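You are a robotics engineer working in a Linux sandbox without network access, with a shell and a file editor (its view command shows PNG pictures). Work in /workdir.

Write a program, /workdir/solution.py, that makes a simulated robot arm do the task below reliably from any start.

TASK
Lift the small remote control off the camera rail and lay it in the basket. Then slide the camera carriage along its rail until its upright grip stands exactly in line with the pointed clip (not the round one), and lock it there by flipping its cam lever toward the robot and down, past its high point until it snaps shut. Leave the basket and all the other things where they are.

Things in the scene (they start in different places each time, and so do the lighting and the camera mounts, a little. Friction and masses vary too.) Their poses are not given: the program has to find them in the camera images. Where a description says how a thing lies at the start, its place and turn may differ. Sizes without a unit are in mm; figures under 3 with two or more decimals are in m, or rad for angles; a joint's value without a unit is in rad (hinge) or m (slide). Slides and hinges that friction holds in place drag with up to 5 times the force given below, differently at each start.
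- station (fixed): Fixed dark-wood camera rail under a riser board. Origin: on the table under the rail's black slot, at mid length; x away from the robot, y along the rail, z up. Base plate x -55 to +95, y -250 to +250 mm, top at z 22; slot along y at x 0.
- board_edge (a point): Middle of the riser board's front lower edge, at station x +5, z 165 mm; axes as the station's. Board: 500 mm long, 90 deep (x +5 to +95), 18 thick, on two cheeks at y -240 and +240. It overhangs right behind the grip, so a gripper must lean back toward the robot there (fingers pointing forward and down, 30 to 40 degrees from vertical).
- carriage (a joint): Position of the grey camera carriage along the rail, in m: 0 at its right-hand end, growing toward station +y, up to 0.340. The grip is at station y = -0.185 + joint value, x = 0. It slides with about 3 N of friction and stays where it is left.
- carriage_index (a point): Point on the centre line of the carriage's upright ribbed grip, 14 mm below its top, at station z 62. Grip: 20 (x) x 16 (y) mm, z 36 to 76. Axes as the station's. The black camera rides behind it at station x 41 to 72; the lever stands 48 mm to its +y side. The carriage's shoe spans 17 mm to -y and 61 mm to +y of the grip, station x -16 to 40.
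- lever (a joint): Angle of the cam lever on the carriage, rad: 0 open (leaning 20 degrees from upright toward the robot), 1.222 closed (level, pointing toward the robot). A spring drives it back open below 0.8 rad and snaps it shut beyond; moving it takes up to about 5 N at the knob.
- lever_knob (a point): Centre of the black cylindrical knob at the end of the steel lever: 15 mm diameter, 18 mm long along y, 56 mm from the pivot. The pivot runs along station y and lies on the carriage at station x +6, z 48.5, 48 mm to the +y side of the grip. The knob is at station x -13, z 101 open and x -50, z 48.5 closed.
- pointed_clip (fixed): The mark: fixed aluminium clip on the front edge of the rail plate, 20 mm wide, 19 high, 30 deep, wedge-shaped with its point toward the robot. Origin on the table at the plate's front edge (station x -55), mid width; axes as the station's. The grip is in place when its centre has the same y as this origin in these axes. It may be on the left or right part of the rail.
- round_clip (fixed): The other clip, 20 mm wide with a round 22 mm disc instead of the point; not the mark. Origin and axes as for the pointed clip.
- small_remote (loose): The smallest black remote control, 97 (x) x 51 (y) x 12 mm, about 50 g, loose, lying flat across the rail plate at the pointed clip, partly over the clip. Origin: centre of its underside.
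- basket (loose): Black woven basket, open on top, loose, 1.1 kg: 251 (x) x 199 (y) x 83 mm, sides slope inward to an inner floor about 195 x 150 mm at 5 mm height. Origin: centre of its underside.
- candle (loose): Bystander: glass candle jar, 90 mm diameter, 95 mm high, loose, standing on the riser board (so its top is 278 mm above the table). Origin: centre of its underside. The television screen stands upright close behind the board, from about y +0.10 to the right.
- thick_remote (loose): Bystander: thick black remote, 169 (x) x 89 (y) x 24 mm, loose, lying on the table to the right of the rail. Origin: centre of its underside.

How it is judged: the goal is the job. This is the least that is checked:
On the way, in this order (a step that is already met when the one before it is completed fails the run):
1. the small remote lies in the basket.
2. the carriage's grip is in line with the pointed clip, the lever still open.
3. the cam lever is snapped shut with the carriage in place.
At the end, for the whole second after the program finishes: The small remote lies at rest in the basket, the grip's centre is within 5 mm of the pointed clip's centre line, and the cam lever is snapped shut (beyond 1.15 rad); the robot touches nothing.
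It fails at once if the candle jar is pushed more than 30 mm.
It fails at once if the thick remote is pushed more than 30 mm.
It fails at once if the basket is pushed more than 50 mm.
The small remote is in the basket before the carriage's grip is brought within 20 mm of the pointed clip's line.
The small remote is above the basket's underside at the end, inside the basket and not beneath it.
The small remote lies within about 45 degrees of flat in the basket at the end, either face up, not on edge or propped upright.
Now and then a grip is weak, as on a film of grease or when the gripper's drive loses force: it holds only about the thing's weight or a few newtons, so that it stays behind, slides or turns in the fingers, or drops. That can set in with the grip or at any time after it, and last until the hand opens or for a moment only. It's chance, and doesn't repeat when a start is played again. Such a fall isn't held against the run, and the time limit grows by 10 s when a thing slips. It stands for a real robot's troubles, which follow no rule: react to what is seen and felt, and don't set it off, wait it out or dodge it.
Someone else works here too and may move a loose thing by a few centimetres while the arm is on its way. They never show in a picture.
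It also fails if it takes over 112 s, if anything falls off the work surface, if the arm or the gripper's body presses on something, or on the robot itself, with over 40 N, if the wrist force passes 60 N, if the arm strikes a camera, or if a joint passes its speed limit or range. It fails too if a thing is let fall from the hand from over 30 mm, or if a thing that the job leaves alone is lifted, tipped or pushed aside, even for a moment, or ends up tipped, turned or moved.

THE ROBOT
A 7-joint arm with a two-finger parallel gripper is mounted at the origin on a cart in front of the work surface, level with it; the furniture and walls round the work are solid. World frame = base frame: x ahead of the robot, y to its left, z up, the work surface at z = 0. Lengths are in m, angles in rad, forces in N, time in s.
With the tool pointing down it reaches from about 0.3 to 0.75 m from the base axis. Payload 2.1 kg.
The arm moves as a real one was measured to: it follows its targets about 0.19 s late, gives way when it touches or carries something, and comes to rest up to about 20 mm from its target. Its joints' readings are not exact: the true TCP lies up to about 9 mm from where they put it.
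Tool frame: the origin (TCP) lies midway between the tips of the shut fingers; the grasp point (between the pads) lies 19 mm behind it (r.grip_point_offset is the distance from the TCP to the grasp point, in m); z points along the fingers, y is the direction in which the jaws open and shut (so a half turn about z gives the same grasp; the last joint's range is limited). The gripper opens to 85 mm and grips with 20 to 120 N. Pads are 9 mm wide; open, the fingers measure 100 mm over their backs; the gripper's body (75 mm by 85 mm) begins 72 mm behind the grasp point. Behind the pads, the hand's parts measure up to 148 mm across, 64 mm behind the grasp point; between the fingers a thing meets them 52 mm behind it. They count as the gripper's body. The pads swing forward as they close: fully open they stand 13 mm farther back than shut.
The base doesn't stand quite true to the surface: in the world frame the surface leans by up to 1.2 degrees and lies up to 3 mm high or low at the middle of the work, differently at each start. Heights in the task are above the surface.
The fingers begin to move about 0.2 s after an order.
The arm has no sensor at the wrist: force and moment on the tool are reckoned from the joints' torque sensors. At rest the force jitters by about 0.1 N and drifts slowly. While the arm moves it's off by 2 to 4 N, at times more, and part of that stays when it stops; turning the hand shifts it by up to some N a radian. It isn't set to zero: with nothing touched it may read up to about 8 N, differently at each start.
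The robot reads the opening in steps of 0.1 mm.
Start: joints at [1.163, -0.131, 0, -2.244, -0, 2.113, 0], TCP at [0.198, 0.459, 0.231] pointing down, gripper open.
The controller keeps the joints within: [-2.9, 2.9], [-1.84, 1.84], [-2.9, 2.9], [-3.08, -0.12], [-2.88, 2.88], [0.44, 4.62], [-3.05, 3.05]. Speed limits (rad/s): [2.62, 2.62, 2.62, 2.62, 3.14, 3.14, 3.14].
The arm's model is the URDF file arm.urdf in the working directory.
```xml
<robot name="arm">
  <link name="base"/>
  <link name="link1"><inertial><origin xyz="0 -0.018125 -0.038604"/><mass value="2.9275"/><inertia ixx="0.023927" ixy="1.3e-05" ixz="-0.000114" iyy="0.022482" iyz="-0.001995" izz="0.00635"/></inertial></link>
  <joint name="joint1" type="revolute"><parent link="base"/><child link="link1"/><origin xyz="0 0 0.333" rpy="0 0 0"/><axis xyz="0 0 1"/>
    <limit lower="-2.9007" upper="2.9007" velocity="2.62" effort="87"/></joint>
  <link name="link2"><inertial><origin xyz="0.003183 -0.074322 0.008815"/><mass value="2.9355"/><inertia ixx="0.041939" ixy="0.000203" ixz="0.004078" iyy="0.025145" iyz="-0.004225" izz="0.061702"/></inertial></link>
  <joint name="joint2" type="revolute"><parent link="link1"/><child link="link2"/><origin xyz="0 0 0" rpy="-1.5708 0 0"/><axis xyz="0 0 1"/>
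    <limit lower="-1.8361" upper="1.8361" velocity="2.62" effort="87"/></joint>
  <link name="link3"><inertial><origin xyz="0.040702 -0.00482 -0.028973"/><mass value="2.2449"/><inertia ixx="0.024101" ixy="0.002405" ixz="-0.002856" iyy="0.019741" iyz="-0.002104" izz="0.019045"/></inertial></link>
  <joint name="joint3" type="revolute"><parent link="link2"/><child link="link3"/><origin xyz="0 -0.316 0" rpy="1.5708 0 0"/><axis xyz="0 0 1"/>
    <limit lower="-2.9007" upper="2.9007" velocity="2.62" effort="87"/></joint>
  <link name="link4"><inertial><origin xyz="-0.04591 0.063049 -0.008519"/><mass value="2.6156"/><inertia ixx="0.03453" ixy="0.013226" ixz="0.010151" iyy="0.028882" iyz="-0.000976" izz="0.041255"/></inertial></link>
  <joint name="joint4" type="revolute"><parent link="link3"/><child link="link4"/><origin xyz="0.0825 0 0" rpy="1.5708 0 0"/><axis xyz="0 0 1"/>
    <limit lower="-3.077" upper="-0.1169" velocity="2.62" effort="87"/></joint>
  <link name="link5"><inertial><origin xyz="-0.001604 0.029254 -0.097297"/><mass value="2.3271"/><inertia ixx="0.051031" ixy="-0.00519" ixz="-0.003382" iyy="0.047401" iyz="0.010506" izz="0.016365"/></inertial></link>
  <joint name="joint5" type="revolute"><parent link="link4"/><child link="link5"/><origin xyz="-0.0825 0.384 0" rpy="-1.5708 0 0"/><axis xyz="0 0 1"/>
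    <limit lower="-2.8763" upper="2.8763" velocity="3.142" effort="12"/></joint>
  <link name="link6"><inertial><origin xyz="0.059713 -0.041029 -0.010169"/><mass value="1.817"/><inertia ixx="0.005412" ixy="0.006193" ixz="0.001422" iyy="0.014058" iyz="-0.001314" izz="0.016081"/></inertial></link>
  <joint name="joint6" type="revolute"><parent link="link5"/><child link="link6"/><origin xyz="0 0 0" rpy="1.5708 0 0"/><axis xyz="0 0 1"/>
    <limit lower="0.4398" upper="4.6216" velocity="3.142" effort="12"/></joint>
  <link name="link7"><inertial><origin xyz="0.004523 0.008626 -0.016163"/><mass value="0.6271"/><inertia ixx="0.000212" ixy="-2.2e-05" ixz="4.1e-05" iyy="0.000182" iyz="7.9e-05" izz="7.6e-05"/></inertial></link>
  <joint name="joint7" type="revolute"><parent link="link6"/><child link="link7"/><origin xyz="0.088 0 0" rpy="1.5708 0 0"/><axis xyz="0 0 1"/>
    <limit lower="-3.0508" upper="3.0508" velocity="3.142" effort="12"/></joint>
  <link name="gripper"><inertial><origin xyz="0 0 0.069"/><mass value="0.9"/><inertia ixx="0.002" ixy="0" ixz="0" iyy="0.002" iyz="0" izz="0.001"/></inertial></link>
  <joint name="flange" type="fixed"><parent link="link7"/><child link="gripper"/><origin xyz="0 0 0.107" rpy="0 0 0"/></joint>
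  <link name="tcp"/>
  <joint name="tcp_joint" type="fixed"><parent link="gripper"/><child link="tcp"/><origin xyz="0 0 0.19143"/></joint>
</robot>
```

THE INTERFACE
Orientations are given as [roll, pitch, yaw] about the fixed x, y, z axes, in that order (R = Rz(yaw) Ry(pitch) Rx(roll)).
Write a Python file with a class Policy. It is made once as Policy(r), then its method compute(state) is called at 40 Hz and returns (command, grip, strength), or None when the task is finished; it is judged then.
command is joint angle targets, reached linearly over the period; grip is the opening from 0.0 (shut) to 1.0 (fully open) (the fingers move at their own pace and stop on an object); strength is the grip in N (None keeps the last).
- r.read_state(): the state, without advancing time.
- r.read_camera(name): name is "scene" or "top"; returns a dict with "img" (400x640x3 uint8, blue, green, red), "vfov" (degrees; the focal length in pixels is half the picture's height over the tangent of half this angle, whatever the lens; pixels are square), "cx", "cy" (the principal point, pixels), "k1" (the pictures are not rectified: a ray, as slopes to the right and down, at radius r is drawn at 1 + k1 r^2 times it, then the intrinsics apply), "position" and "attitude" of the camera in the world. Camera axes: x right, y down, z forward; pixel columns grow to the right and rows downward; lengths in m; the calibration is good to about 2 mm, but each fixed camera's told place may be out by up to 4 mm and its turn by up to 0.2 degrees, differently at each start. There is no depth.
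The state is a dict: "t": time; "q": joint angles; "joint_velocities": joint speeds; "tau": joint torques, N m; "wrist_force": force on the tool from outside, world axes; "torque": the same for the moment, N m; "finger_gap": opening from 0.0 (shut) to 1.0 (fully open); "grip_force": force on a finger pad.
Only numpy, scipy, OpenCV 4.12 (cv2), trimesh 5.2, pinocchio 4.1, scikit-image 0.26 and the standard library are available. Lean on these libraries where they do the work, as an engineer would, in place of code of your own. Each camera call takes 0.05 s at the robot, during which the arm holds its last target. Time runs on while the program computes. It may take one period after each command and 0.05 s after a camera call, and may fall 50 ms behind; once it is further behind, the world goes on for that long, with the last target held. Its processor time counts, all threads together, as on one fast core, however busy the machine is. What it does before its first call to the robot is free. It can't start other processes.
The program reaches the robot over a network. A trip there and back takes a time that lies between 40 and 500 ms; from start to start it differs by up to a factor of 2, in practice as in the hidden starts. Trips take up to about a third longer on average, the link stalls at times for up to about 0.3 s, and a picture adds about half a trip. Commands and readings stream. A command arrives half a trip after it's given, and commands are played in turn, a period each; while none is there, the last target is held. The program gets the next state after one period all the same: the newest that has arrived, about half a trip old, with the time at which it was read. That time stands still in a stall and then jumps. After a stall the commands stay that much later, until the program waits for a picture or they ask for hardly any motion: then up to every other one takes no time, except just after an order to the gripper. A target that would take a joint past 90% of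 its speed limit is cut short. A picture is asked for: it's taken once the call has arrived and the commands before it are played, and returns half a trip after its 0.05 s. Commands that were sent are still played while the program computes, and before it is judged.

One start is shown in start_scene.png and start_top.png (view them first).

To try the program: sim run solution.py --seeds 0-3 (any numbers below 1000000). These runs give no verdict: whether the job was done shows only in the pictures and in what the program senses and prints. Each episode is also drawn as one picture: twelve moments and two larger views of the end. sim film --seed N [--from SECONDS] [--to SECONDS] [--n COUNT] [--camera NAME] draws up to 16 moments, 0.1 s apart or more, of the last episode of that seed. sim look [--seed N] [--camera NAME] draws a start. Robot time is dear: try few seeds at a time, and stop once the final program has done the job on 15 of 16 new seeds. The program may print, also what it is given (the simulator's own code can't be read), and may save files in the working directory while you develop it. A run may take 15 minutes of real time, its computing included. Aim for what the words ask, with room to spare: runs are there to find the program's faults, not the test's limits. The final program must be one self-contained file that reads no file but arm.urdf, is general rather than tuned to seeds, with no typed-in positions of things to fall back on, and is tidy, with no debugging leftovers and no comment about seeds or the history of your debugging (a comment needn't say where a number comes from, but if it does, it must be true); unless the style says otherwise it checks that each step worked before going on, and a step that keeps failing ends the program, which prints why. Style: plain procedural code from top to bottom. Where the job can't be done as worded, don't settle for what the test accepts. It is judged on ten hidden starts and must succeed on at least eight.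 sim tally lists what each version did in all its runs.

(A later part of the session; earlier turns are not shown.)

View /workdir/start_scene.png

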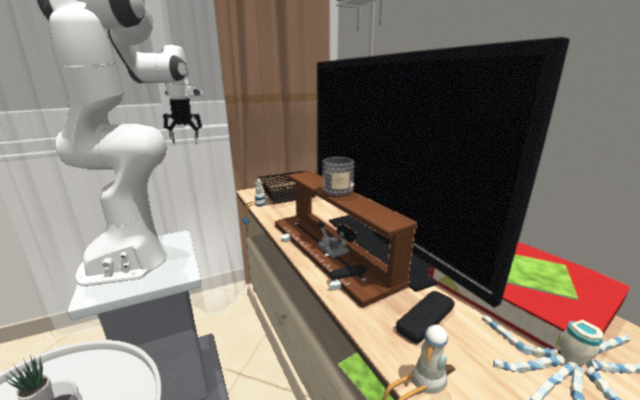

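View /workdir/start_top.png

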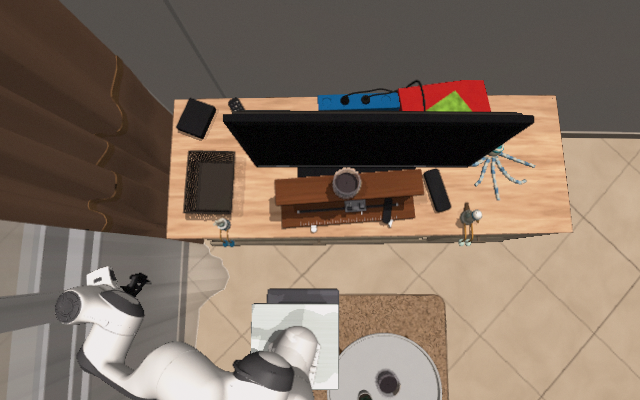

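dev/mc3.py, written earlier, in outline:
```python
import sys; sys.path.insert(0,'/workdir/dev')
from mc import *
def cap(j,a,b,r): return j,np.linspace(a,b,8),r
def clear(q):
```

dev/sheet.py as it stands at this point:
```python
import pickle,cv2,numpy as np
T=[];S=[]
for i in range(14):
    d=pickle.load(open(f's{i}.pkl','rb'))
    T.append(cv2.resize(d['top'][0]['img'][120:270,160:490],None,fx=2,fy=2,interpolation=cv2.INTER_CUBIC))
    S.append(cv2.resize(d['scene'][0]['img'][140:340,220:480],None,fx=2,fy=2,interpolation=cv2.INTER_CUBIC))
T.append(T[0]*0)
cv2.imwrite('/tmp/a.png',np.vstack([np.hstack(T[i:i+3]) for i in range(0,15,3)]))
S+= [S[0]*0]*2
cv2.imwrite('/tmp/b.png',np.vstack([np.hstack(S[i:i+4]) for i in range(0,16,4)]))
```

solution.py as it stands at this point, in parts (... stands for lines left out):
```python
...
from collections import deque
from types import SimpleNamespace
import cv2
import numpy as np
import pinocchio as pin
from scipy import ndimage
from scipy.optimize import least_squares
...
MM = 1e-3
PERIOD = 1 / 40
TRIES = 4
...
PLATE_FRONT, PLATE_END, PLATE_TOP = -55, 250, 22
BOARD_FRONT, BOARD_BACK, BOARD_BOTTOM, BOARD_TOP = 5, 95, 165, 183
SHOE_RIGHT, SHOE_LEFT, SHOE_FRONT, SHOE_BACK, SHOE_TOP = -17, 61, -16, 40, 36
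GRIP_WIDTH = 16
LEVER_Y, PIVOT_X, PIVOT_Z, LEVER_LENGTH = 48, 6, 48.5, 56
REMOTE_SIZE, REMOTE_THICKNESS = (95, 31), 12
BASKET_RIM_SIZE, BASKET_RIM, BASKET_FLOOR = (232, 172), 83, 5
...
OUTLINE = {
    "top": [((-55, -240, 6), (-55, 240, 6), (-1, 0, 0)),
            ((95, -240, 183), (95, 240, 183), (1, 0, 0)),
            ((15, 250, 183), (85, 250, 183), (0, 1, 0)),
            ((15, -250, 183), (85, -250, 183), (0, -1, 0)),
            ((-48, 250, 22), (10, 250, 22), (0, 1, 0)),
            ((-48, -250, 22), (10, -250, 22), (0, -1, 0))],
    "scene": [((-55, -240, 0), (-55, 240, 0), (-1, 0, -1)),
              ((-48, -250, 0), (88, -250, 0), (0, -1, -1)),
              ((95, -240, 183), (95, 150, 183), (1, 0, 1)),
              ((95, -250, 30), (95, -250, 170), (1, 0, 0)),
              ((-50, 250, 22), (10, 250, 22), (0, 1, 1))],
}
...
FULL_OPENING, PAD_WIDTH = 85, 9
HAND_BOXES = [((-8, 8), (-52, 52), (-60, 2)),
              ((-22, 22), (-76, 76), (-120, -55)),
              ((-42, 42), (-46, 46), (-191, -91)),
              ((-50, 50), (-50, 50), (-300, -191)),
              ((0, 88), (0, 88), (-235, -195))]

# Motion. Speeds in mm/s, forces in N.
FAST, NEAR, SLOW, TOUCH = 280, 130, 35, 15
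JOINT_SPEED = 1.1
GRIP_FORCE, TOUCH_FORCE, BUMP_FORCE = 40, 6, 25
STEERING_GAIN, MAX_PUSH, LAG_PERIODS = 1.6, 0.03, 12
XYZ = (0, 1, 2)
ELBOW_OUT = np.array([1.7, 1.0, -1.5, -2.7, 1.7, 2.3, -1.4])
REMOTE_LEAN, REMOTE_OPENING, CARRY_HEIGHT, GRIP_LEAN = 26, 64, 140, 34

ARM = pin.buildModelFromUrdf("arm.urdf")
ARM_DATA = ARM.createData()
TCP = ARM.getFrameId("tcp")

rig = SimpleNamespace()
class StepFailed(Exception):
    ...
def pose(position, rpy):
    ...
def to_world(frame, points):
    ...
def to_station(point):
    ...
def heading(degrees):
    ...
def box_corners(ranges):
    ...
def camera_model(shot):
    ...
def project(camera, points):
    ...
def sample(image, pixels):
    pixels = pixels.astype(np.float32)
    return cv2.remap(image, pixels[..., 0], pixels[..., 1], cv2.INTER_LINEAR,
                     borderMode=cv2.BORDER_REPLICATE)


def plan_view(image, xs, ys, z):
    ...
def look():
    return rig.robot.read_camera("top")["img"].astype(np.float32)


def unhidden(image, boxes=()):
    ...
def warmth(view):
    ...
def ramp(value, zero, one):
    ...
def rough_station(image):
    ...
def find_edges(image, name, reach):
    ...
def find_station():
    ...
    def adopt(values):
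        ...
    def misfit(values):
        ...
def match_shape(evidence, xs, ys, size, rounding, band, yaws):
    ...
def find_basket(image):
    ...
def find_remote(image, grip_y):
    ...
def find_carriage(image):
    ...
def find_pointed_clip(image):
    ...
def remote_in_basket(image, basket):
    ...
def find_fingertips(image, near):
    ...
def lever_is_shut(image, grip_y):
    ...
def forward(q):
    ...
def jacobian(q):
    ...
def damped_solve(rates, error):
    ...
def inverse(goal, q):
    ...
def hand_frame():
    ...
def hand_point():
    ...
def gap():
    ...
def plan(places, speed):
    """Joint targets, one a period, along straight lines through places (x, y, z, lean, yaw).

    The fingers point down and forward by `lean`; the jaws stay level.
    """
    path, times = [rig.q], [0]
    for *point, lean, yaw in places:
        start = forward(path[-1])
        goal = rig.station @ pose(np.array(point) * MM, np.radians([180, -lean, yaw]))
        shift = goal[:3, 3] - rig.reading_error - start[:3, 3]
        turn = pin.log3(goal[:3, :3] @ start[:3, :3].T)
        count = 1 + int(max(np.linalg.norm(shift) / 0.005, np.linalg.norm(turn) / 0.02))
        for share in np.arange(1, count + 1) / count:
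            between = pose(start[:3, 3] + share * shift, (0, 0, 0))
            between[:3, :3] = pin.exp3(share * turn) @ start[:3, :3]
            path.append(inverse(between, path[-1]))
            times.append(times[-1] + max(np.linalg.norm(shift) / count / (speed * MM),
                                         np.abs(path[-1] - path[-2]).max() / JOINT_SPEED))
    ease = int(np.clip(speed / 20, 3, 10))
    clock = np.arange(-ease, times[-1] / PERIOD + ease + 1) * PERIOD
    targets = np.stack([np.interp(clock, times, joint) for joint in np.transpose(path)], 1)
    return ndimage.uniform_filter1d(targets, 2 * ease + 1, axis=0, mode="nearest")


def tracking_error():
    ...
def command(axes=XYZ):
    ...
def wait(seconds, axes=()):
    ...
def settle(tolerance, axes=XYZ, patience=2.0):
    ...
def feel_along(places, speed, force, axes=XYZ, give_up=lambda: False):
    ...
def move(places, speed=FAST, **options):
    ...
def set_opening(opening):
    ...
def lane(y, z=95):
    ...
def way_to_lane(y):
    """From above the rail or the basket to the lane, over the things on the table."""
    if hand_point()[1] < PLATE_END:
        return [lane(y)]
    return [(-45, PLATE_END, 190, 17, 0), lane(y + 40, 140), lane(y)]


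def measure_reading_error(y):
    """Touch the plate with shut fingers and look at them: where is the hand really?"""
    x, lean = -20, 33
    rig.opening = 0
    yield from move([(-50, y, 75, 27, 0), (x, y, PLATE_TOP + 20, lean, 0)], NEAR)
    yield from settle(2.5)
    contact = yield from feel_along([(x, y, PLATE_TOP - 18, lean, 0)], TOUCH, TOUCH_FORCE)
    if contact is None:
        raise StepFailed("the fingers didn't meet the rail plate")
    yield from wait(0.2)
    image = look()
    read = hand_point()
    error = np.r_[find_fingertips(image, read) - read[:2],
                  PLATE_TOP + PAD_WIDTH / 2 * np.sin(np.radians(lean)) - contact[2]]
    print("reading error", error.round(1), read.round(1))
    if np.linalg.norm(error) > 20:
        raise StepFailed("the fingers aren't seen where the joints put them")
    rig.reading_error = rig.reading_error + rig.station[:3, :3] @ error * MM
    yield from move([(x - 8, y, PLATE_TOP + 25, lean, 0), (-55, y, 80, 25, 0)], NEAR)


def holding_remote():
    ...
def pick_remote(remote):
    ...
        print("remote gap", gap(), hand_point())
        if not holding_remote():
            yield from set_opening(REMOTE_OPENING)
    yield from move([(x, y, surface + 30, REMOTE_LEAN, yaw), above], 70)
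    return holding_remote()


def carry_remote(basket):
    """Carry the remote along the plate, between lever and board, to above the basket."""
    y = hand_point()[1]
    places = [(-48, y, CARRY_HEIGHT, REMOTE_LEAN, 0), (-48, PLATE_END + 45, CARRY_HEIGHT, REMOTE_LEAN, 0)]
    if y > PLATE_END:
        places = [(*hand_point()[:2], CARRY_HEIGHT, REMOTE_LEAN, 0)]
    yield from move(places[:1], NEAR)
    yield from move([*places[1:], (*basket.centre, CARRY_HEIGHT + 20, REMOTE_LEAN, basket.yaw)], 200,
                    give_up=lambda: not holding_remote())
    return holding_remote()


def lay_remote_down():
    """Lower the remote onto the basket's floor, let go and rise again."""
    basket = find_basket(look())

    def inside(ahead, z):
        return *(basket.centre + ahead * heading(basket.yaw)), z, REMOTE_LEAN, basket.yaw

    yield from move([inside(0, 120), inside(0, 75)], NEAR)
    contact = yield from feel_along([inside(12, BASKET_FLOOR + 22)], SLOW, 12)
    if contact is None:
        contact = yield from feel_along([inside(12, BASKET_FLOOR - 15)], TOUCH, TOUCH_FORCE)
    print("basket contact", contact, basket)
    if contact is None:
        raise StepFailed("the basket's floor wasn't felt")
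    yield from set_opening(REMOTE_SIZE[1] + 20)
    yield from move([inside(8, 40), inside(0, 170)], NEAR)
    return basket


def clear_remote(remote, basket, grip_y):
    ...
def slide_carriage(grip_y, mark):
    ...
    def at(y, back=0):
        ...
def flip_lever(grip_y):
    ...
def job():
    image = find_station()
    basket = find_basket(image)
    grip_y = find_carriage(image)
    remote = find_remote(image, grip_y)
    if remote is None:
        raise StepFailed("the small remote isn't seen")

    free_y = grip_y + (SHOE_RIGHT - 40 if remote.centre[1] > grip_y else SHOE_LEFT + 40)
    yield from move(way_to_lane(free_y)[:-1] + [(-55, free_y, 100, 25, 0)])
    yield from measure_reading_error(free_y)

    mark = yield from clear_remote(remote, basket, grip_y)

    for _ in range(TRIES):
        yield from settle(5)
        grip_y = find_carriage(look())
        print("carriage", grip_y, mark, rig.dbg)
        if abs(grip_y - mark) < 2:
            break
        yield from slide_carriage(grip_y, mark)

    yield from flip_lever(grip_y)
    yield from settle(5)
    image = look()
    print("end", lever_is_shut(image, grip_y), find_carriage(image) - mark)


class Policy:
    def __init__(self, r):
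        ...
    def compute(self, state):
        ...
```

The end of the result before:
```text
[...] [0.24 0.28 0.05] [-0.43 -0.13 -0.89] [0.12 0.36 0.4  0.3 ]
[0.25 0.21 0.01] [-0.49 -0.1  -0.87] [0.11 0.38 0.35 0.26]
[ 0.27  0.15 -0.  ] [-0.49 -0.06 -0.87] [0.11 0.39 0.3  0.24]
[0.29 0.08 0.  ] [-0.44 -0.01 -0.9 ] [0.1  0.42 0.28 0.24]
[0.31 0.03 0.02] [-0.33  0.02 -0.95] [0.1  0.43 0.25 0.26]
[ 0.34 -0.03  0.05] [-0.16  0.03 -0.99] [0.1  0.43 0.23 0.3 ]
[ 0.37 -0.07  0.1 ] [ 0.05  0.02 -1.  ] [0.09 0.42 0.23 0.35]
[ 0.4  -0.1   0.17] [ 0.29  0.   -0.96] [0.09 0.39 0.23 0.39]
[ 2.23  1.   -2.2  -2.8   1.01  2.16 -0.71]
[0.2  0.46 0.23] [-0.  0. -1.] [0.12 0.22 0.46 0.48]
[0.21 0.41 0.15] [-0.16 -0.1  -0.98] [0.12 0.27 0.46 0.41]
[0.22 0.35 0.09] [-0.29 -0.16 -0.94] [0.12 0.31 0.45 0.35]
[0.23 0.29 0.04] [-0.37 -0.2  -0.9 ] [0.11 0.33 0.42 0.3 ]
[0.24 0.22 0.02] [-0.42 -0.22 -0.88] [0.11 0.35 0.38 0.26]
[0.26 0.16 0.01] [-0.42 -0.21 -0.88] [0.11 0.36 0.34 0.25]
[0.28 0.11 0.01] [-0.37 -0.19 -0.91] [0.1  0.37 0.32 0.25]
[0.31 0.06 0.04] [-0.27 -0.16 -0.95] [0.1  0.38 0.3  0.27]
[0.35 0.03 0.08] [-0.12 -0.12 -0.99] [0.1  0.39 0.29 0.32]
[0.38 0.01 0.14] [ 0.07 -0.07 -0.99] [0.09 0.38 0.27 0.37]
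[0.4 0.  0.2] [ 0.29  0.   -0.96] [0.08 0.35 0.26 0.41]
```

```bash
cd /workdir; cat > dev/mc6.py <<'E'
import sys; sys.path.insert(0,'/workdir/dev')
from mc3 import *
scene(0); q0=np.array([1.163,-.131,0,-2.244,0,2.113,0])
q1=inverse(pose(np.array([390,-80,190])*MM,np.radians([180,-15,0])),ELBOW_OUT).round(2); print(q1)
q=(q0+q1)/2; G=pose([.37,.22,.27],np.radians([180,-5,30]))
for _ in range(100):
    n=forward(q); q=q+.2*damped_solve(jacobian(q),np.r_[G[:3,3]-n[:3,3],pin.log3(G[:3,:3]@n[:3,:3].T)])
v=q.round(2); print(v)
for a,b in((q0,v),(v,q1)):
  for u in np.linspace(0,1,7): q=a+u*(b-a); print(forward(q)[:3,3],forward(q)[:3,2],np.array(clear(q)))
E
OMP_NUM_THREADS=1 python3 dev/mc6.py
```

```text
[ 1.93  1.   -2.17 -2.78  1.06  2.07 -0.98]
[ 2.64  0.75 -2.26 -2.44  0.62  1.93 -0.49]
[0.2  0.46 0.23] [-0.  0. -1.] [0.12 0.22 0.46 0.48]
[0.21 0.4  0.15] [-0.18 -0.13 -0.98] [0.12 0.28 0.46 0.4 ]
[0.24 0.33 0.09] [-0.28 -0.23 -0.93] [0.12 0.32 0.45 0.35]
[0.27 0.27 0.07] [-0.3  -0.27 -0.91] [0.12 0.35 0.43 0.32]
[0.31 0.23 0.1 ] [-0.25 -0.25 -0.94] [0.12 0.36 0.4  0.34]
[0.35 0.21 0.17] [-0.11 -0.15 -0.98] [0.11 0.35 0.37 0.41]
[0.37 0.22 0.27] [ 0.07  0.04 -1.  ] [0.11 0.31 0.33 0.51]
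[0.37 0.22 0.27] [ 0.07  0.04 -1.  ] [0.11 0.31 0.33 0.51]
[0.39 0.17 0.25] [ 0.09  0.06 -0.99] [0.11 0.34 0.3  0.49]
[0.4  0.13 0.24] [ 0.12  0.07 -0.99] [0.11 0.35 0.29 0.47]
[0.41 0.08 0.23] [ 0.15  0.07 -0.99] [0.1  0.37 0.27 0.46]
[0.41 0.03 0.21] [ 0.18  0.06 -0.98] [0.1  0.38 0.26 0.44]
[ 0.4  -0.03  0.2 ] [ 0.22  0.04 -0.97] [0.09 0.38 0.24 0.43]
[ 0.39 -0.08  0.19] [ 0.26 -0.   -0.97] [0.09 0.38 0.23 0.41]
```

```bash
cd /workdir; cat > dev/mc6.py <<'E'
import sys; sys.path.insert(0,'/workdir/dev')
from mc3 import *
from scipy.optimize import minimize
q0=np.array([1.163,-.131,0,-2.244,0,2.113,0]); q1=np.array([1.93,1.,-2.17,-2.78,1.06,2.07,-.98])
U=np.linspace(0,1,9)
def cost(v):
    P=np.array([forward(a+u*(b-a))[:3,2:] for a,b in((q0,v),(v,q1)) for u in U]); p=P[:,:,1]
    return 3e3*(np.clip(.22-p[:-3,2],0,None)**2).sum()+3e3*(np.clip(np.hypot(p[:,0],p[:,1])-.5,0,None)**2).sum()+3e3*(np.clip(p[:,0]-.39,0,None)**2).sum()+((v-q0)**2).sum()*.1+((v-q1)**2).sum()*.1+(P[:,2,0]+1).sum()
v=minimize(cost,(q0+q1)/2).x.round(2); print(v)
for a,b in((q0,v),(v,q1)):
  for u in np.linspace(0,1,7): q=a+u*(b-a); print(forward(q)[:3,3],forward(q)[:3,2],np.array(clear(q)))
E
OMP_NUM_THREADS=1 python3 dev/mc6.py
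```

```text
[ 2.72  0.12 -2.15 -1.92 -0.12  1.51 -0.49]
[0.2  0.46 0.23] [-0.  0. -1.] [0.12 0.22 0.46 0.48]
[0.24 0.43 0.22] [-0.06 -0.08 -1.  ] [0.13 0.27 0.46 0.48]
[0.28 0.39 0.22] [-0.1  -0.16 -0.98] [0.13 0.32 0.46 0.48]
[0.31 0.34 0.22] [-0.13 -0.24 -0.96] [0.13 0.36 0.45 0.48]
[0.34 0.3  0.24] [-0.15 -0.3  -0.94] [0.13 0.39 0.43 0.49]
[0.37 0.25 0.28] [-0.16 -0.34 -0.93] [0.14 0.41 0.41 0.52]
[0.39 0.2  0.32] [-0.17 -0.36 -0.92] [0.14 0.42 0.38 0.56]
[0.39 0.2  0.32] [-0.17 -0.36 -0.92] [0.14 0.42 0.38 0.56]
[0.38 0.18 0.29] [-0.22 -0.25 -0.94] [0.13 0.42 0.35 0.54]
[0.37 0.16 0.26] [-0.23 -0.12 -0.97] [0.13 0.41 0.31 0.51]
[0.38 0.12 0.23] [-0.18 -0.01 -0.98] [0.12 0.41 0.27 0.49]
[0.39 0.07 0.21] [-0.06  0.07 -1.  ] [0.11 0.41 0.26 0.46]
[0.4 0.  0.2] [ 0.09  0.08 -0.99] [0.1  0.4  0.24 0.44]
[ 0.39 -0.08  0.19] [ 0.26 -0.   -0.97] [0.09 0.38 0.23 0.41]
```

```bash
cd /workdir; python3 - <<'E'
s=open('solution.py').read()
s=s.replace("ELBOW_OUT = np.array([1.7, 1.0, -1.5, -2.7, 1.7, 2.3, -1.4])","""ELBOW_TURNED = np.array([2.72, 0.12, -2.15, -1.92, -0.12, 1.51, -0.49])
ELBOW_OUT = np.array([1.93, 1.0, -2.17, -2.78, 1.06, 2.07, -0.98])""")
s=s.replace('''    ease = int(np.clip(speed / 20, 3, 10))
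    clock''','''    return timed(path, times, ease=int(np.clip(speed / 20, 3, 10)))


def timed(path, times, ease):
    """The joint path sampled once a period, its corners and ends rounded over `ease` periods."""
    clock''')
s=s.replace('''def measure_reading_error''','''def swing_elbow_out():
    """From the start to the working posture, with the hand high and in front of the table."""
    path = np.array([rig.q, ELBOW_TURNED, ELBOW_OUT])
    times = np.r_[0, np.abs(np.diff(path, axis=0)).max(1).cumsum()] / JOINT_SPEED
    for rig.q in timed(path, times, ease=10):
        yield from command(())


def measure_reading_error''')
s=s.replace("    yield from move(way_to_lane(free_y)[:-1] + [(-55, free_y, 100, 25, 0)])","    yield from swing_elbow_out()\n    yield from move([(-70, free_y, 130, 22, 0)])")
a=s.index('def carry_remote'); b=s.index('    yield from move([inside(0, 120)')
s=s[:a]+'''def in_basket(basket, ahead, z):
    """A place over the basket's middle, the hand turned towards the robot as far as the rim allows."""
    yaw = np.clip(25, basket.yaw - 15, basket.yaw + 15)
    return *(basket.centre + ahead * heading(yaw)), z, REMOTE_LEAN, yaw


def carry_remote(basket):
    """Carry the remote along the plate, between lever and board, to above the basket."""
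    x, y, _ = hand_point()
    if y < PLATE_END:
        way = [(-48, y, 140), (-50, max(y, PLATE_END - 25), 142), (-55, PLATE_END + 40, 168)]
    else:
        way = [(x, y, 168)]
    places = [(*point, REMOTE_LEAN, 0) for point in way]
    yield from move(places[:1], NEAR)
    yield from move([*places[1:], in_basket(basket, 0, 175)], 200, give_up=lambda: not holding_remote())
    return holding_remote()


def lay_remote_down():
    """Lower the remote onto the basket's floor, let go and rise again."""
    basket = find_basket(look())
    inside = lambda a, z: in_basket(basket, a, z)
'''+s[b:]
s=s.replace("inside(12,","inside(18,").replace("inside(8, 40)","inside(14, 40)").replace("REMOTE_SIZE[1] + 20","REMOTE_SIZE[1] + 14")
s=s.replace("26, 64, 140, 34","26, 64, 34").replace("CARRY_HEIGHT, ","")
open('solution.py','w').write(s)
E
cat > dev/tail.py <<'E'

import pickle as _pk, time as _tm, builtins as _b
_L=[];_S=[];_P=[]
def print(*a):
    m=' '.join(str(np.round(x,2)) if isinstance(x,(float,np.floating,np.ndarray)) else str(x) for x in a); _P.append(m); _b.print('%.1f'%rig.state['t'],m.replace('np.float64','').replace('np.float32',''))
_look=look
def look():
    import sys
    im=_look(); _S.append((sys._getframe(1).f_code.co_name,rig.state,rig.reading_error.copy(),im.astype('u1'))); return im
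_c=Policy.compute
def _compute(self,st):
    try: o=_c(self,st)
    except Exception:
        import traceback; _b.print(traceback.format_exc()); o=None
    if o is None: _pk.dump(dict(station=rig.station,cameras=rig.cameras,table_colour=rig.table_colour,log=np.array(_L),shots=_S,prints=_P),open('dev/run_%.0f_%.0f.pkl'%(rig.station[0,3]*1e3,-rig.station[1,3]*1e3),'wb')); _b.print('run_%.0f_%.0f'%(rig.station[0,3]*1e3,-rig.station[1,3]*1e3))
    else: _L.append(np.r_[st['t'],rig.q,st['q'],st['wrist_force'],st['finger_gap']*85,st['grip_force'],rig.push,rig.reading_error])
    return o
Policy.compute=_compute
E
cat > dev/go.sh <<'E'
cd /workdir; cat solution.py dev/tail.py > dev/dbg.py; sim run dev/dbg.py --seeds $1
E
time bash dev/go.sh 0
```

```text
seed 0: ran (81.03 s, 0.36 s of it while the program computed)
  peaks (forces smoothed over 0.04 s; joint_speed as a share of its limit): {'wrist_N': 14.77, 'joint_speed': 0.5}
  printed:
    8.9 reading error [-6.7  1.  -6. ] [-20.8  71.4  30.3]
    12.2 namespace(score=(0.5279423), yaw=-75, centre=array([-100.,  144.]))
    18.8 remote contact [-99.73 144.16  -2.29]
    21.4 remote gap 0.0 [-95.8  146.67   4.3 ]
    26.2 namespace(score=(0.84003246), yaw=-6, centre=array([ -32., -150.]))
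    34.0 remote contact [ -35.72 -150.17   19.95]
    36.5 remote gap 27.07 [ -27.33 -153.87   26.8 ]
    50.9 basket contact [ 81.36 455.4    9.41] namespace(score=(0.5224576), yaw=12, centre=array([ 62., 446.]))
    53.5 clips [((1.0093129), (142.40890092161808)), ((0.6024452), (-152.254819959947))]
    57.8 carriage -31.06 -152.25 78.38
    62.0 grip None 14.25 [  1.64 -32.3   59.06]
    67.2 slid None 14.25 [   1.59 -153.36   59.31] [ 0.01 -0.02  0.01]
    70.2 carriage -151.69 -152.25 77.44
    77.4 lever None [ -40.72 -100.68   61.86]
    79.3 end True 1.89
    run_500_120
seed 0 drawn, picture: /workdir/pics/film_17_0.png
1 run

real	5m51.988s
user	0m0.082s
sys	0m0.039s
```

```bash
cd /workdir; cat > dev/show.py <<'E'
import sys,os,pickle; os.chdir('/workdir'); sys.path.insert(0,'.')
import solution as s; from solution import *
np.set_printoptions(precision=1,suppress=True,linewidth=220)
def load(n):
    d=pickle.load(open(f'dev/{n}.pkl' if 'pkl' not in n else n,'rb')); rig.station,rig.cameras,rig.table_colour=d['station'],d['cameras'],d['table_colour']; return d
def shots(d):
    for tag,st,err,im in d['shots']:
        rig.state,rig.reading_error=st,err; yield tag,im.astype('f4')
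if __name__=='__main__':
    d=load(sys.argv[1]); A=[]
    for tag,im in shots(d):
        xs,ys=np.arange(230,-160,-1.),np.arange(620,-280,-1.)
        v=plan_view(im,xs,ys,28).copy(); m=(plan_view(unhidden(im),xs,ys,28)<.5).astype('u1')
        cv2.drawContours(v,cv2.findContours(m,0,1)[0],-1,(0,255,0)); cv2.putText(v,'%s %.1f'%(tag,rig.state['t']),(400,30),0,.8,(0,255,255),2); A.append(v)
    if len(A)%2: A.append(A[0]*0)
    cv2.imwrite('/tmp/a.png',np.vstack([np.hstack(A[i:i+2]) for i in range(0,len(A),2)]).clip(0,255).astype('u1'))
E
python3 dev/show.py run_500_120
```

View /tmp/a.png

View /workdir/pics/film_17_0.png

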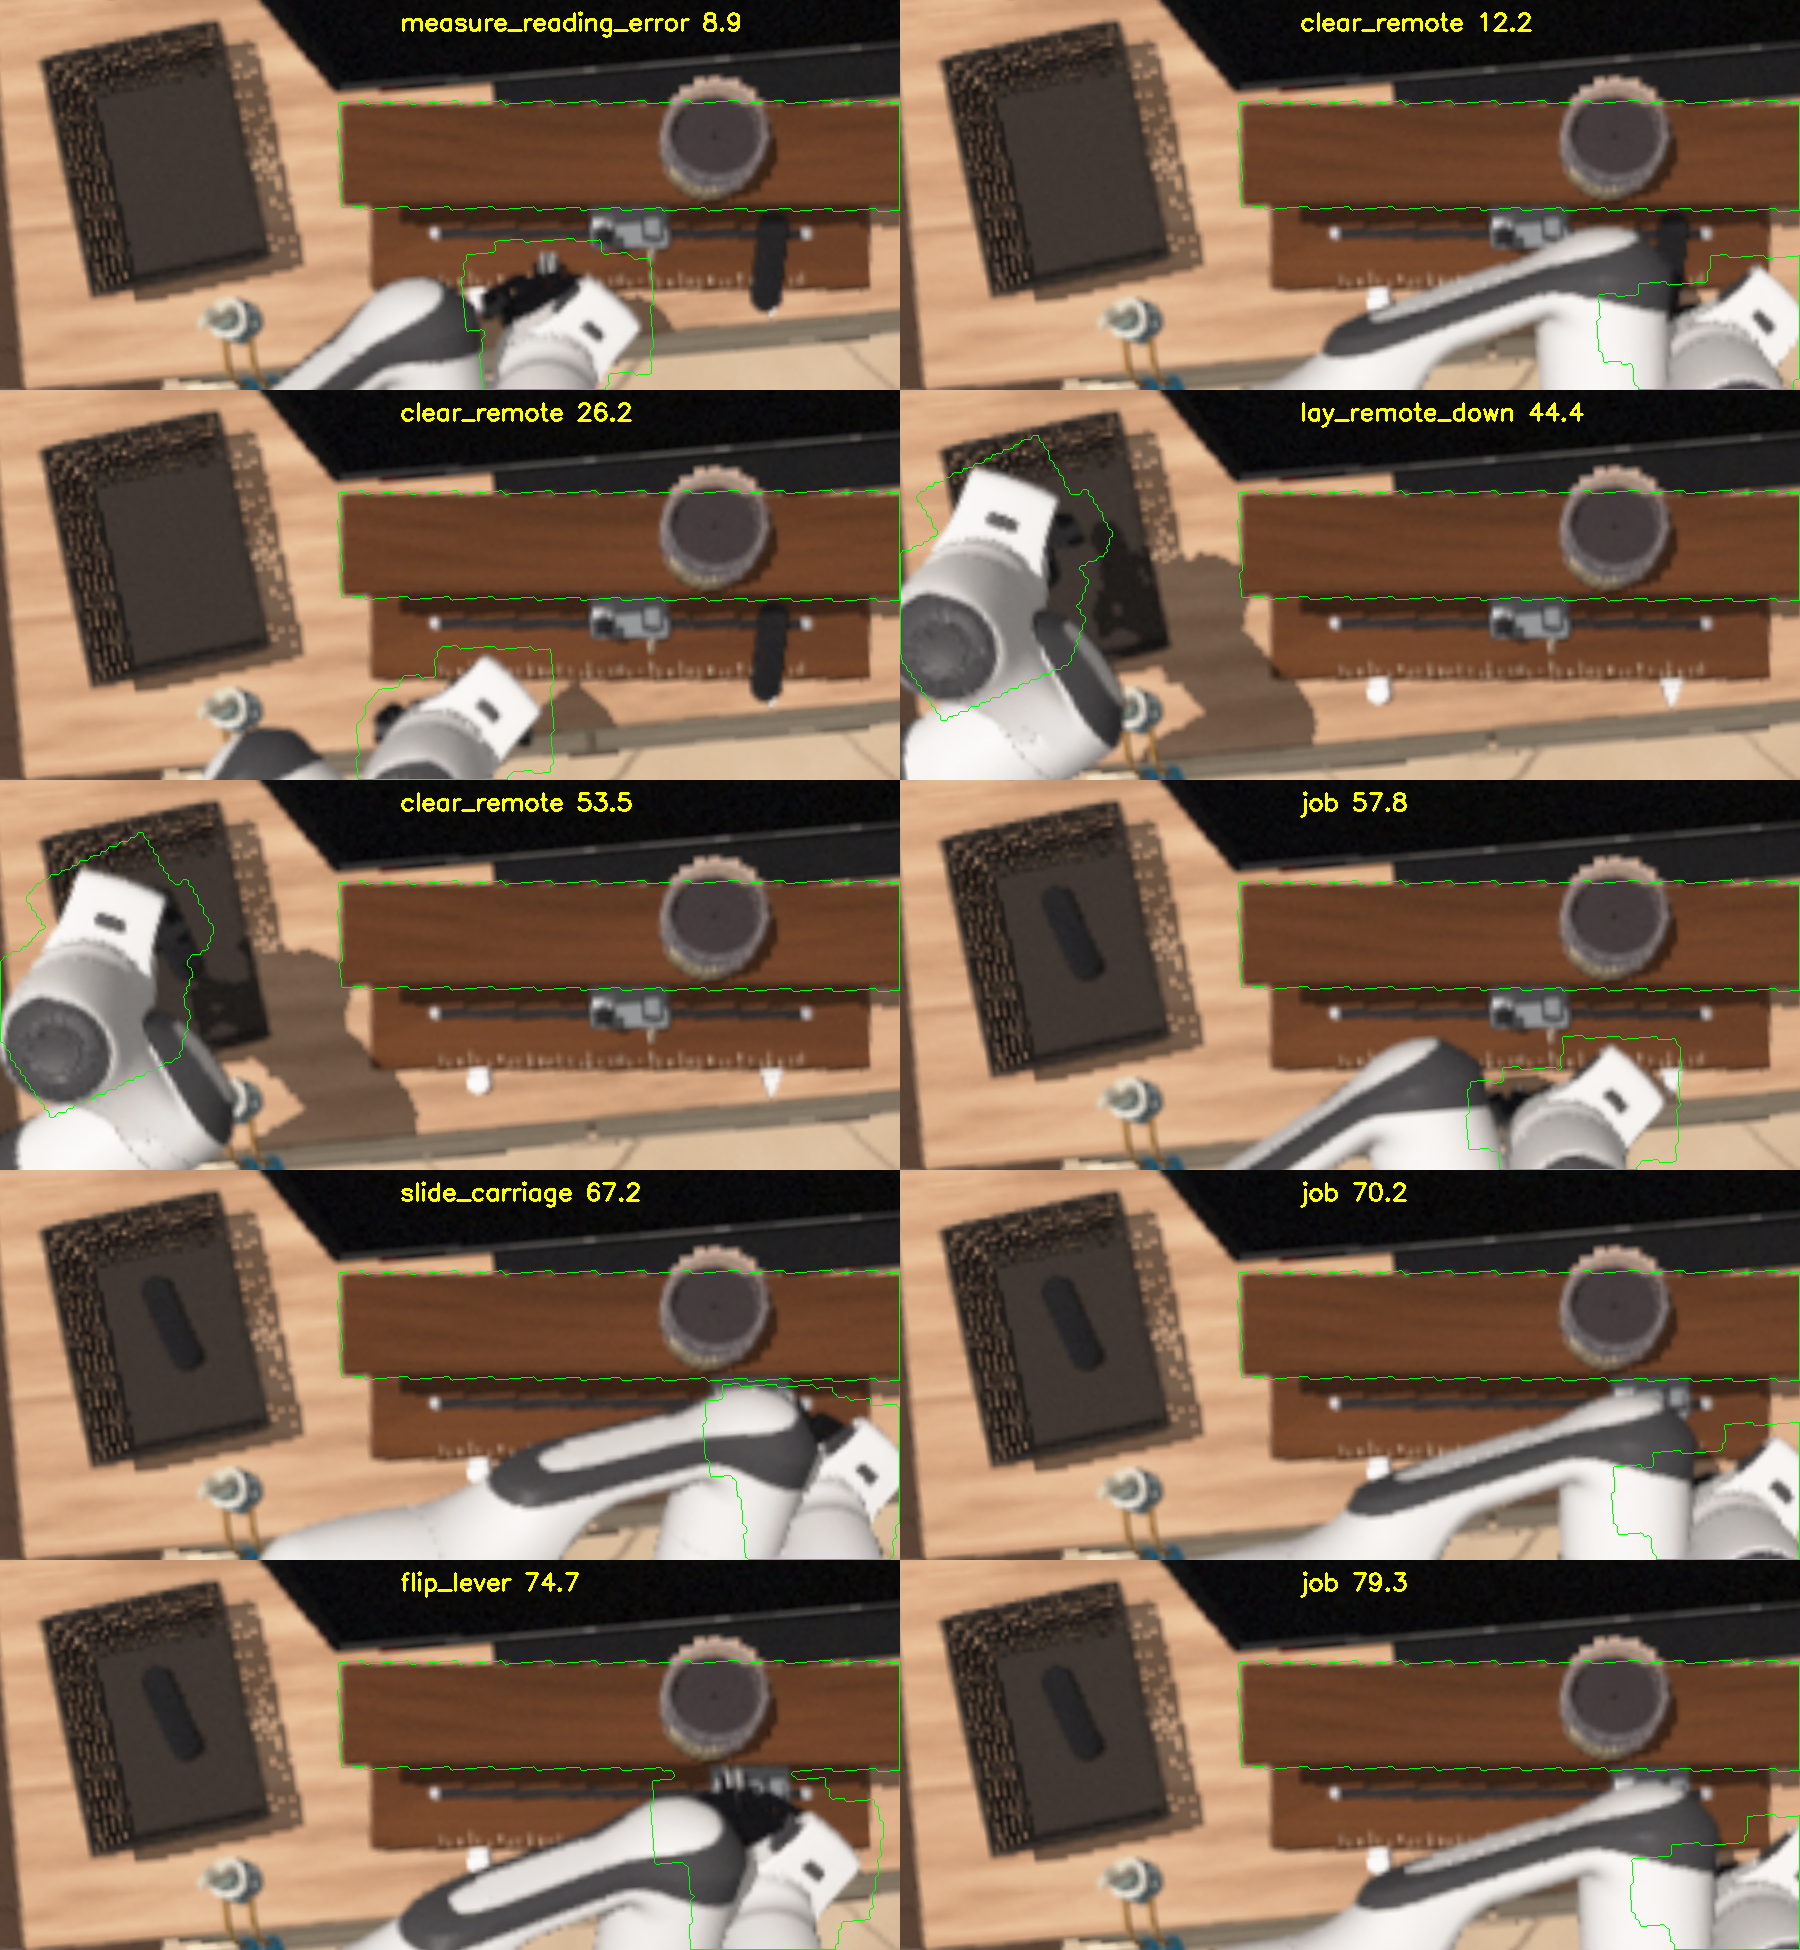

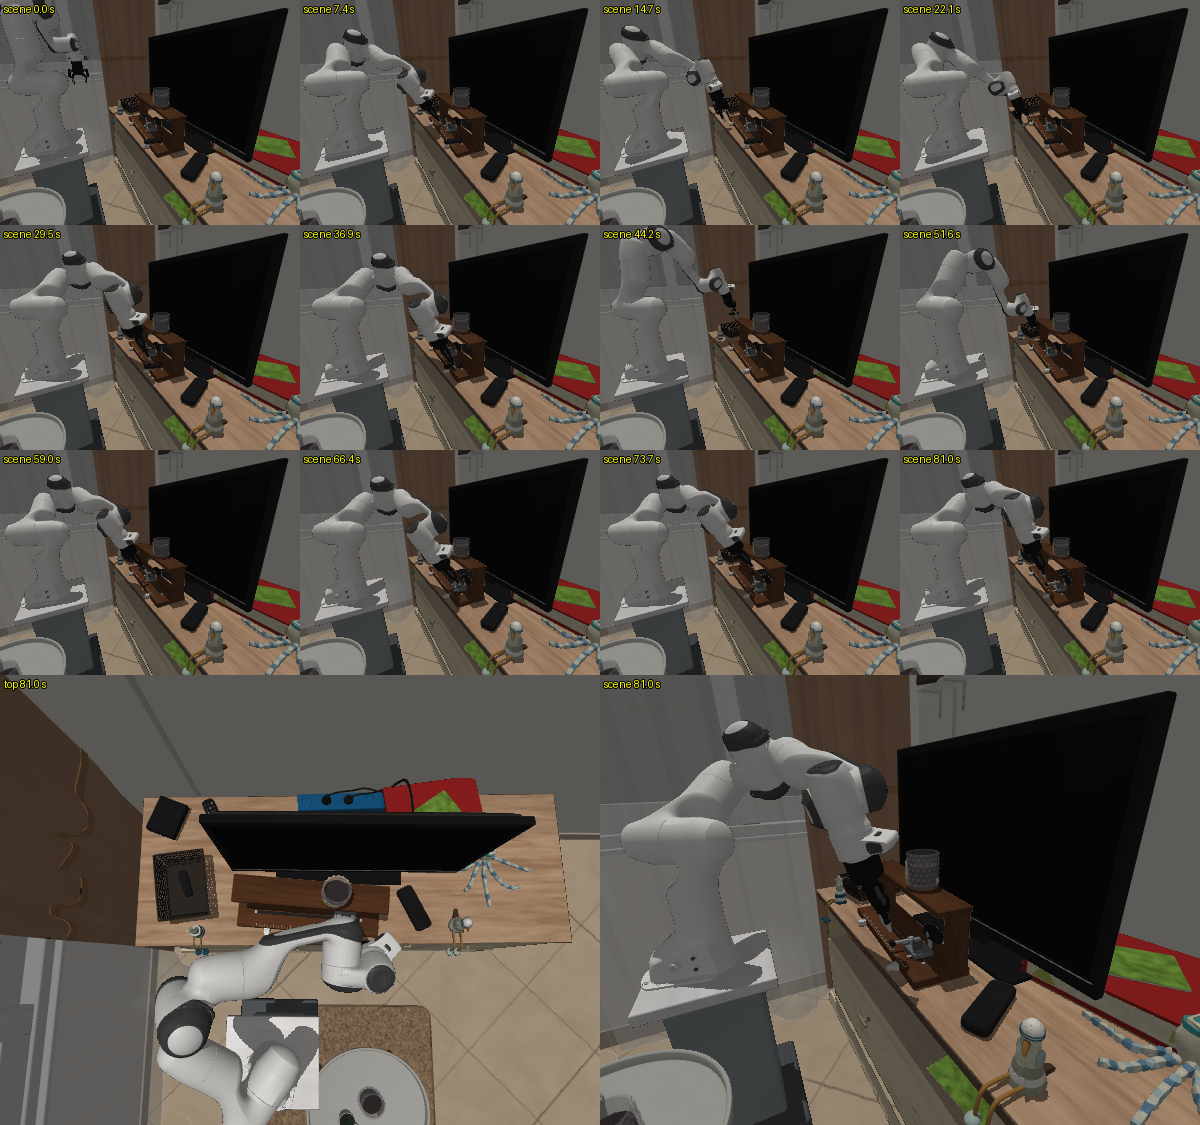

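```bash
cd /workdir; cat > dev/plot.py <<'E'
import sys; sys.path.insert(0,'/workdir/dev')
from show import *
d=load(sys.argv[1]); L=d['log']; t0,t1=float(sys.argv[2]),float(sys.argv[3]); L=L[(L[:,0]>=t0)&(L[:,0]<=t1)]
P=np.array([to_station(forward(l[1:8])[:3,3]+l[23:26]) for l in L]); M=np.array([to_station(forward(l[8:15])[:3,3]+l[23:26]) for l in L])
W,H=1900,260; t=L[:,0]; rows=[]
def panel(ser,lo,hi,step,name):
    im=np.full((H,W,3),255,'u1'); Y=lambda v:(H-1-(np.clip(v,lo,hi)-lo)/(hi-lo)*(H-1))
    for v in np.arange(lo,hi,step): cv2.line(im,(0,int(Y(v))),(W,int(Y(v))),(215,)*3); cv2.putText(im,'%g'%v,(0,int(Y(v))),0,.4,(0,0,0))
    for k in range(int(t0),int(t1)+1): x=int((k-t0)/(t1-t0)*W); cv2.line(im,(x,0),(x,H),(225,)*3); cv2.putText(im,str(k),(x,H-3),0,.35,(0,0,0))
    for v,c in zip(ser,[(0,0,255),(0,160,0),(255,0,0),(0,0,0)]): cv2.polylines(im,[np.c_[(t-t0)/(t1-t0)*W,Y(v)].astype('i4')],False,c)
    cv2.putText(im,name,(40,15),0,.6,(0,0,0)); rows.append(im)
panel([M[:,0],M[:,1]/3,M[:,2]],-110,190,20,'x y/3 z')
E=np.array([(lambda e:e[np.linalg.norm(e,axis=1).argmin()])(M[i]-P[max(0,i-24):i+1]) for i in range(len(L))])
panel(E.T,-15,15,5,'cross err'); panel(L[:,20:23].T*1e3,-30,30,10,'push'); panel(L[:,15:18].T,-25,25,5,'force'); panel([L[:,18],L[:,19]],0,90,10,'gap gripforce')
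cv2.imwrite('/tmp/b.png',np.vstack(rows))
E
python3 dev/plot.py run_500_120 24 81
```

View /tmp/b.png

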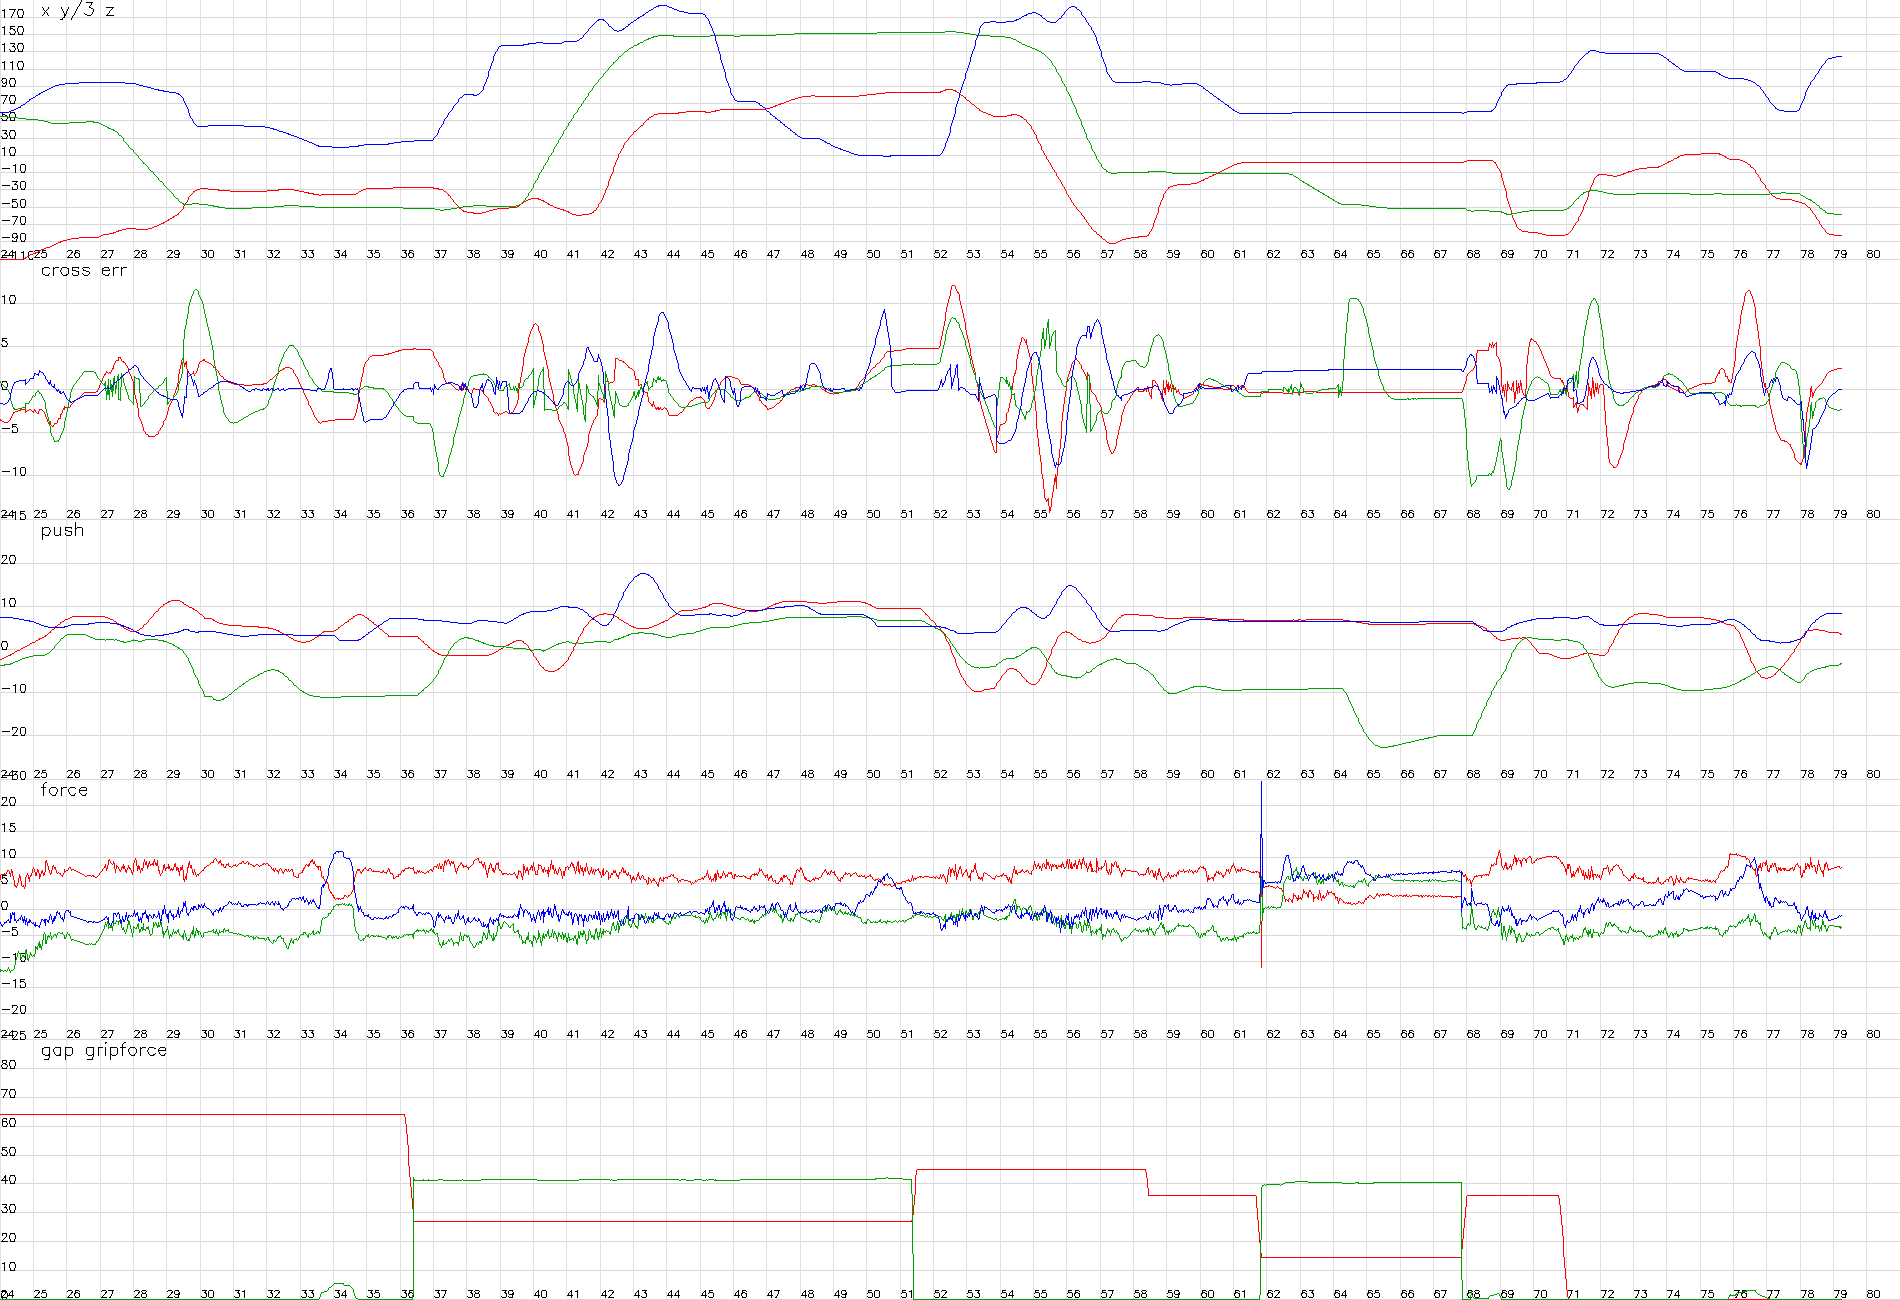

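```bash
cd /workdir; cat > dev/ident.py <<'E'
import sys; sys.path.insert(0,'/workdir/dev')
from show import *
np.set_printoptions(precision=2)
Kq=np.array([40,30,50,25,35,25,10.])
def data(name):
    if name[0]=='e':
        L=pickle.load(open(f'dev/{name}.pkl','rb'))[2]; return L[:,0],L[:,1:8],L[:,8:15],L[:,15:18]
    L=load(name)['log']; C=np.array([l[1:8]+damped_solve(jacobian(l[1:8]),np.r_[l[20:23],0,0,0]) for l in L]); return L[:,0],C,L[:,8:15],L[:,15:18]
for name in ('run_500_120','e0','e1'):
    t,C,Q,F=data(name); V=ndimage.gaussian_filter1d(Q,2,axis=0,order=1)*40
    ok=np.linalg.norm(F-ndimage.median_filter(F,(400,1)),axis=1)<4
    J=np.array([jacobian(q) for q in Q]); best=[]
    for kx,kr in((0,0),(400,15),(750,15)):
      for D in (4,6,8,10):
        E=np.roll(C,D,0)-Q; T=E*Kq+np.einsum('nij,i,nik,nk->nj',J,np.r_[[kx]*3,[kr]*3],J,E)
        Vd=V*Kq+np.einsum('nij,i,nik,nk->nj',J,np.r_[[kx]*3,[kr]*3],J,V)
        res=[]
        for j in range(7):
            m=ok&(abs(V[:,j])>.02); m[:20]=False
            A=np.c_[np.sign(V[m,j]),Vd[m,j],V[m,j],np.ones(m.sum())]; x=np.linalg.lstsq(A,T[m,j],rcond=None)[0]; res.append([*x,(A@x-T[m,j]).std()])
        res=np.array(res); best.append((res[:,4].mean(),kx,D,res))
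    for kx in (0,400,750):
        b=min((x for x in best if x[1]==kx),key=lambda x:x[0]); print(name,'%.3f'%b[0],b[1:3],'fric',b[3][:,0],'lag',b[3][:,1],'off',b[3][:,3],'res',b[3][:,4])
E
OMP_NUM_THREADS=1 python3 dev/ident.py
```

```text
run_500_120 0.406 (0, 10) fric [0.72 0.33 0.67 0.34 0.72 0.42 0.2 ] lag [0.12 0.22 0.11 0.14 0.1  0.11 0.12] off [-0.02 -0.08 -0.31  0.08  0.28  0.17 -0.06] res [0.86 0.44 0.49 0.31 0.34 0.23 0.18]
run_500_120 1.230 (400, 10) fric [ 1.29 -0.34  0.36  1.05  1.06  0.83  0.38] lag [0.11 0.11 0.1  0.1  0.12 0.11 0.11] off [-0.74 -1.65 -1.85  1.36  0.58  1.66 -0.06] res [1.99 2.39 1.34 1.26 0.63 0.86 0.12]
run_500_120 2.013 (750, 10) fric [ 1.82 -0.94  0.1   1.59  1.21  1.04  0.38] lag [0.11 0.12 0.11 0.1  0.12 0.12 0.11] off [-1.37 -2.93 -3.03  2.36  0.8   2.68 -0.06] res [3.07 3.96 2.24 2.22 0.97 1.52 0.12]
e0 0.179 (0, 10) fric [0.5  0.52 0.41 0.21 0.73 0.51 0.26] lag [0.11 0.18 0.12 0.19 0.1  0.1  0.1 ] off [ 0.2  -0.08  0.25  0.06  0.1   0.26  0.02] res [0.28 0.31 0.26 0.12 0.11 0.1  0.07]
e0 0.405 (400, 10) fric [ 0.57 -0.34  0.45  0.97  0.82  0.87  0.37] lag [ 0.06 -0.16  0.09  0.11  0.07  0.14  0.11] off [-0.53  0.14  0.23  2.41 -0.17  1.34 -0.02] res [0.3  1.19 0.38 0.59 0.11 0.25 0.01]
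e0 0.656 (750, 10) fric [ 0.6  -0.89  0.45  1.66  0.83  1.12  0.37] lag [ 0.07 -0.11  0.09  0.1   0.08  0.16  0.11] off [-0.94  0.33  0.28  4.21 -0.3   2.01 -0.02] res [0.51 1.77 0.63 0.99 0.2  0.48 0.01]
e1 0.240 (0, 10) fric [0.58 0.52 0.49 0.19 0.77 0.5  0.26] lag [0.15 0.23 0.17 0.24 0.15 0.15 0.15] off [ 0.29 -0.1   0.26  0.06  0.07  0.28  0.01] res [0.45 0.32 0.39 0.17 0.16 0.12 0.07]
e1 0.462 (400, 10) fric [ 0.8  -0.29  0.42  0.69  0.84  0.85  0.37] lag [ 0.11 -0.15  0.14  0.17  0.12  0.19  0.16] off [-0.43  0.08  0.27  2.38 -0.15  1.28 -0.03] res [0.56 1.01 0.63 0.58 0.17 0.23 0.05]
e1 0.721 (750, 10) fric [ 0.9  -0.75  0.32  1.22  0.86  1.1   0.37] lag [ 0.12 -0.08  0.15  0.16  0.13  0.2   0.16] off [-0.82  0.17  0.36  4.16 -0.28  1.89 -0.03] res [0.85 1.52 0.95 0.98 0.25 0.46 0.05]
```

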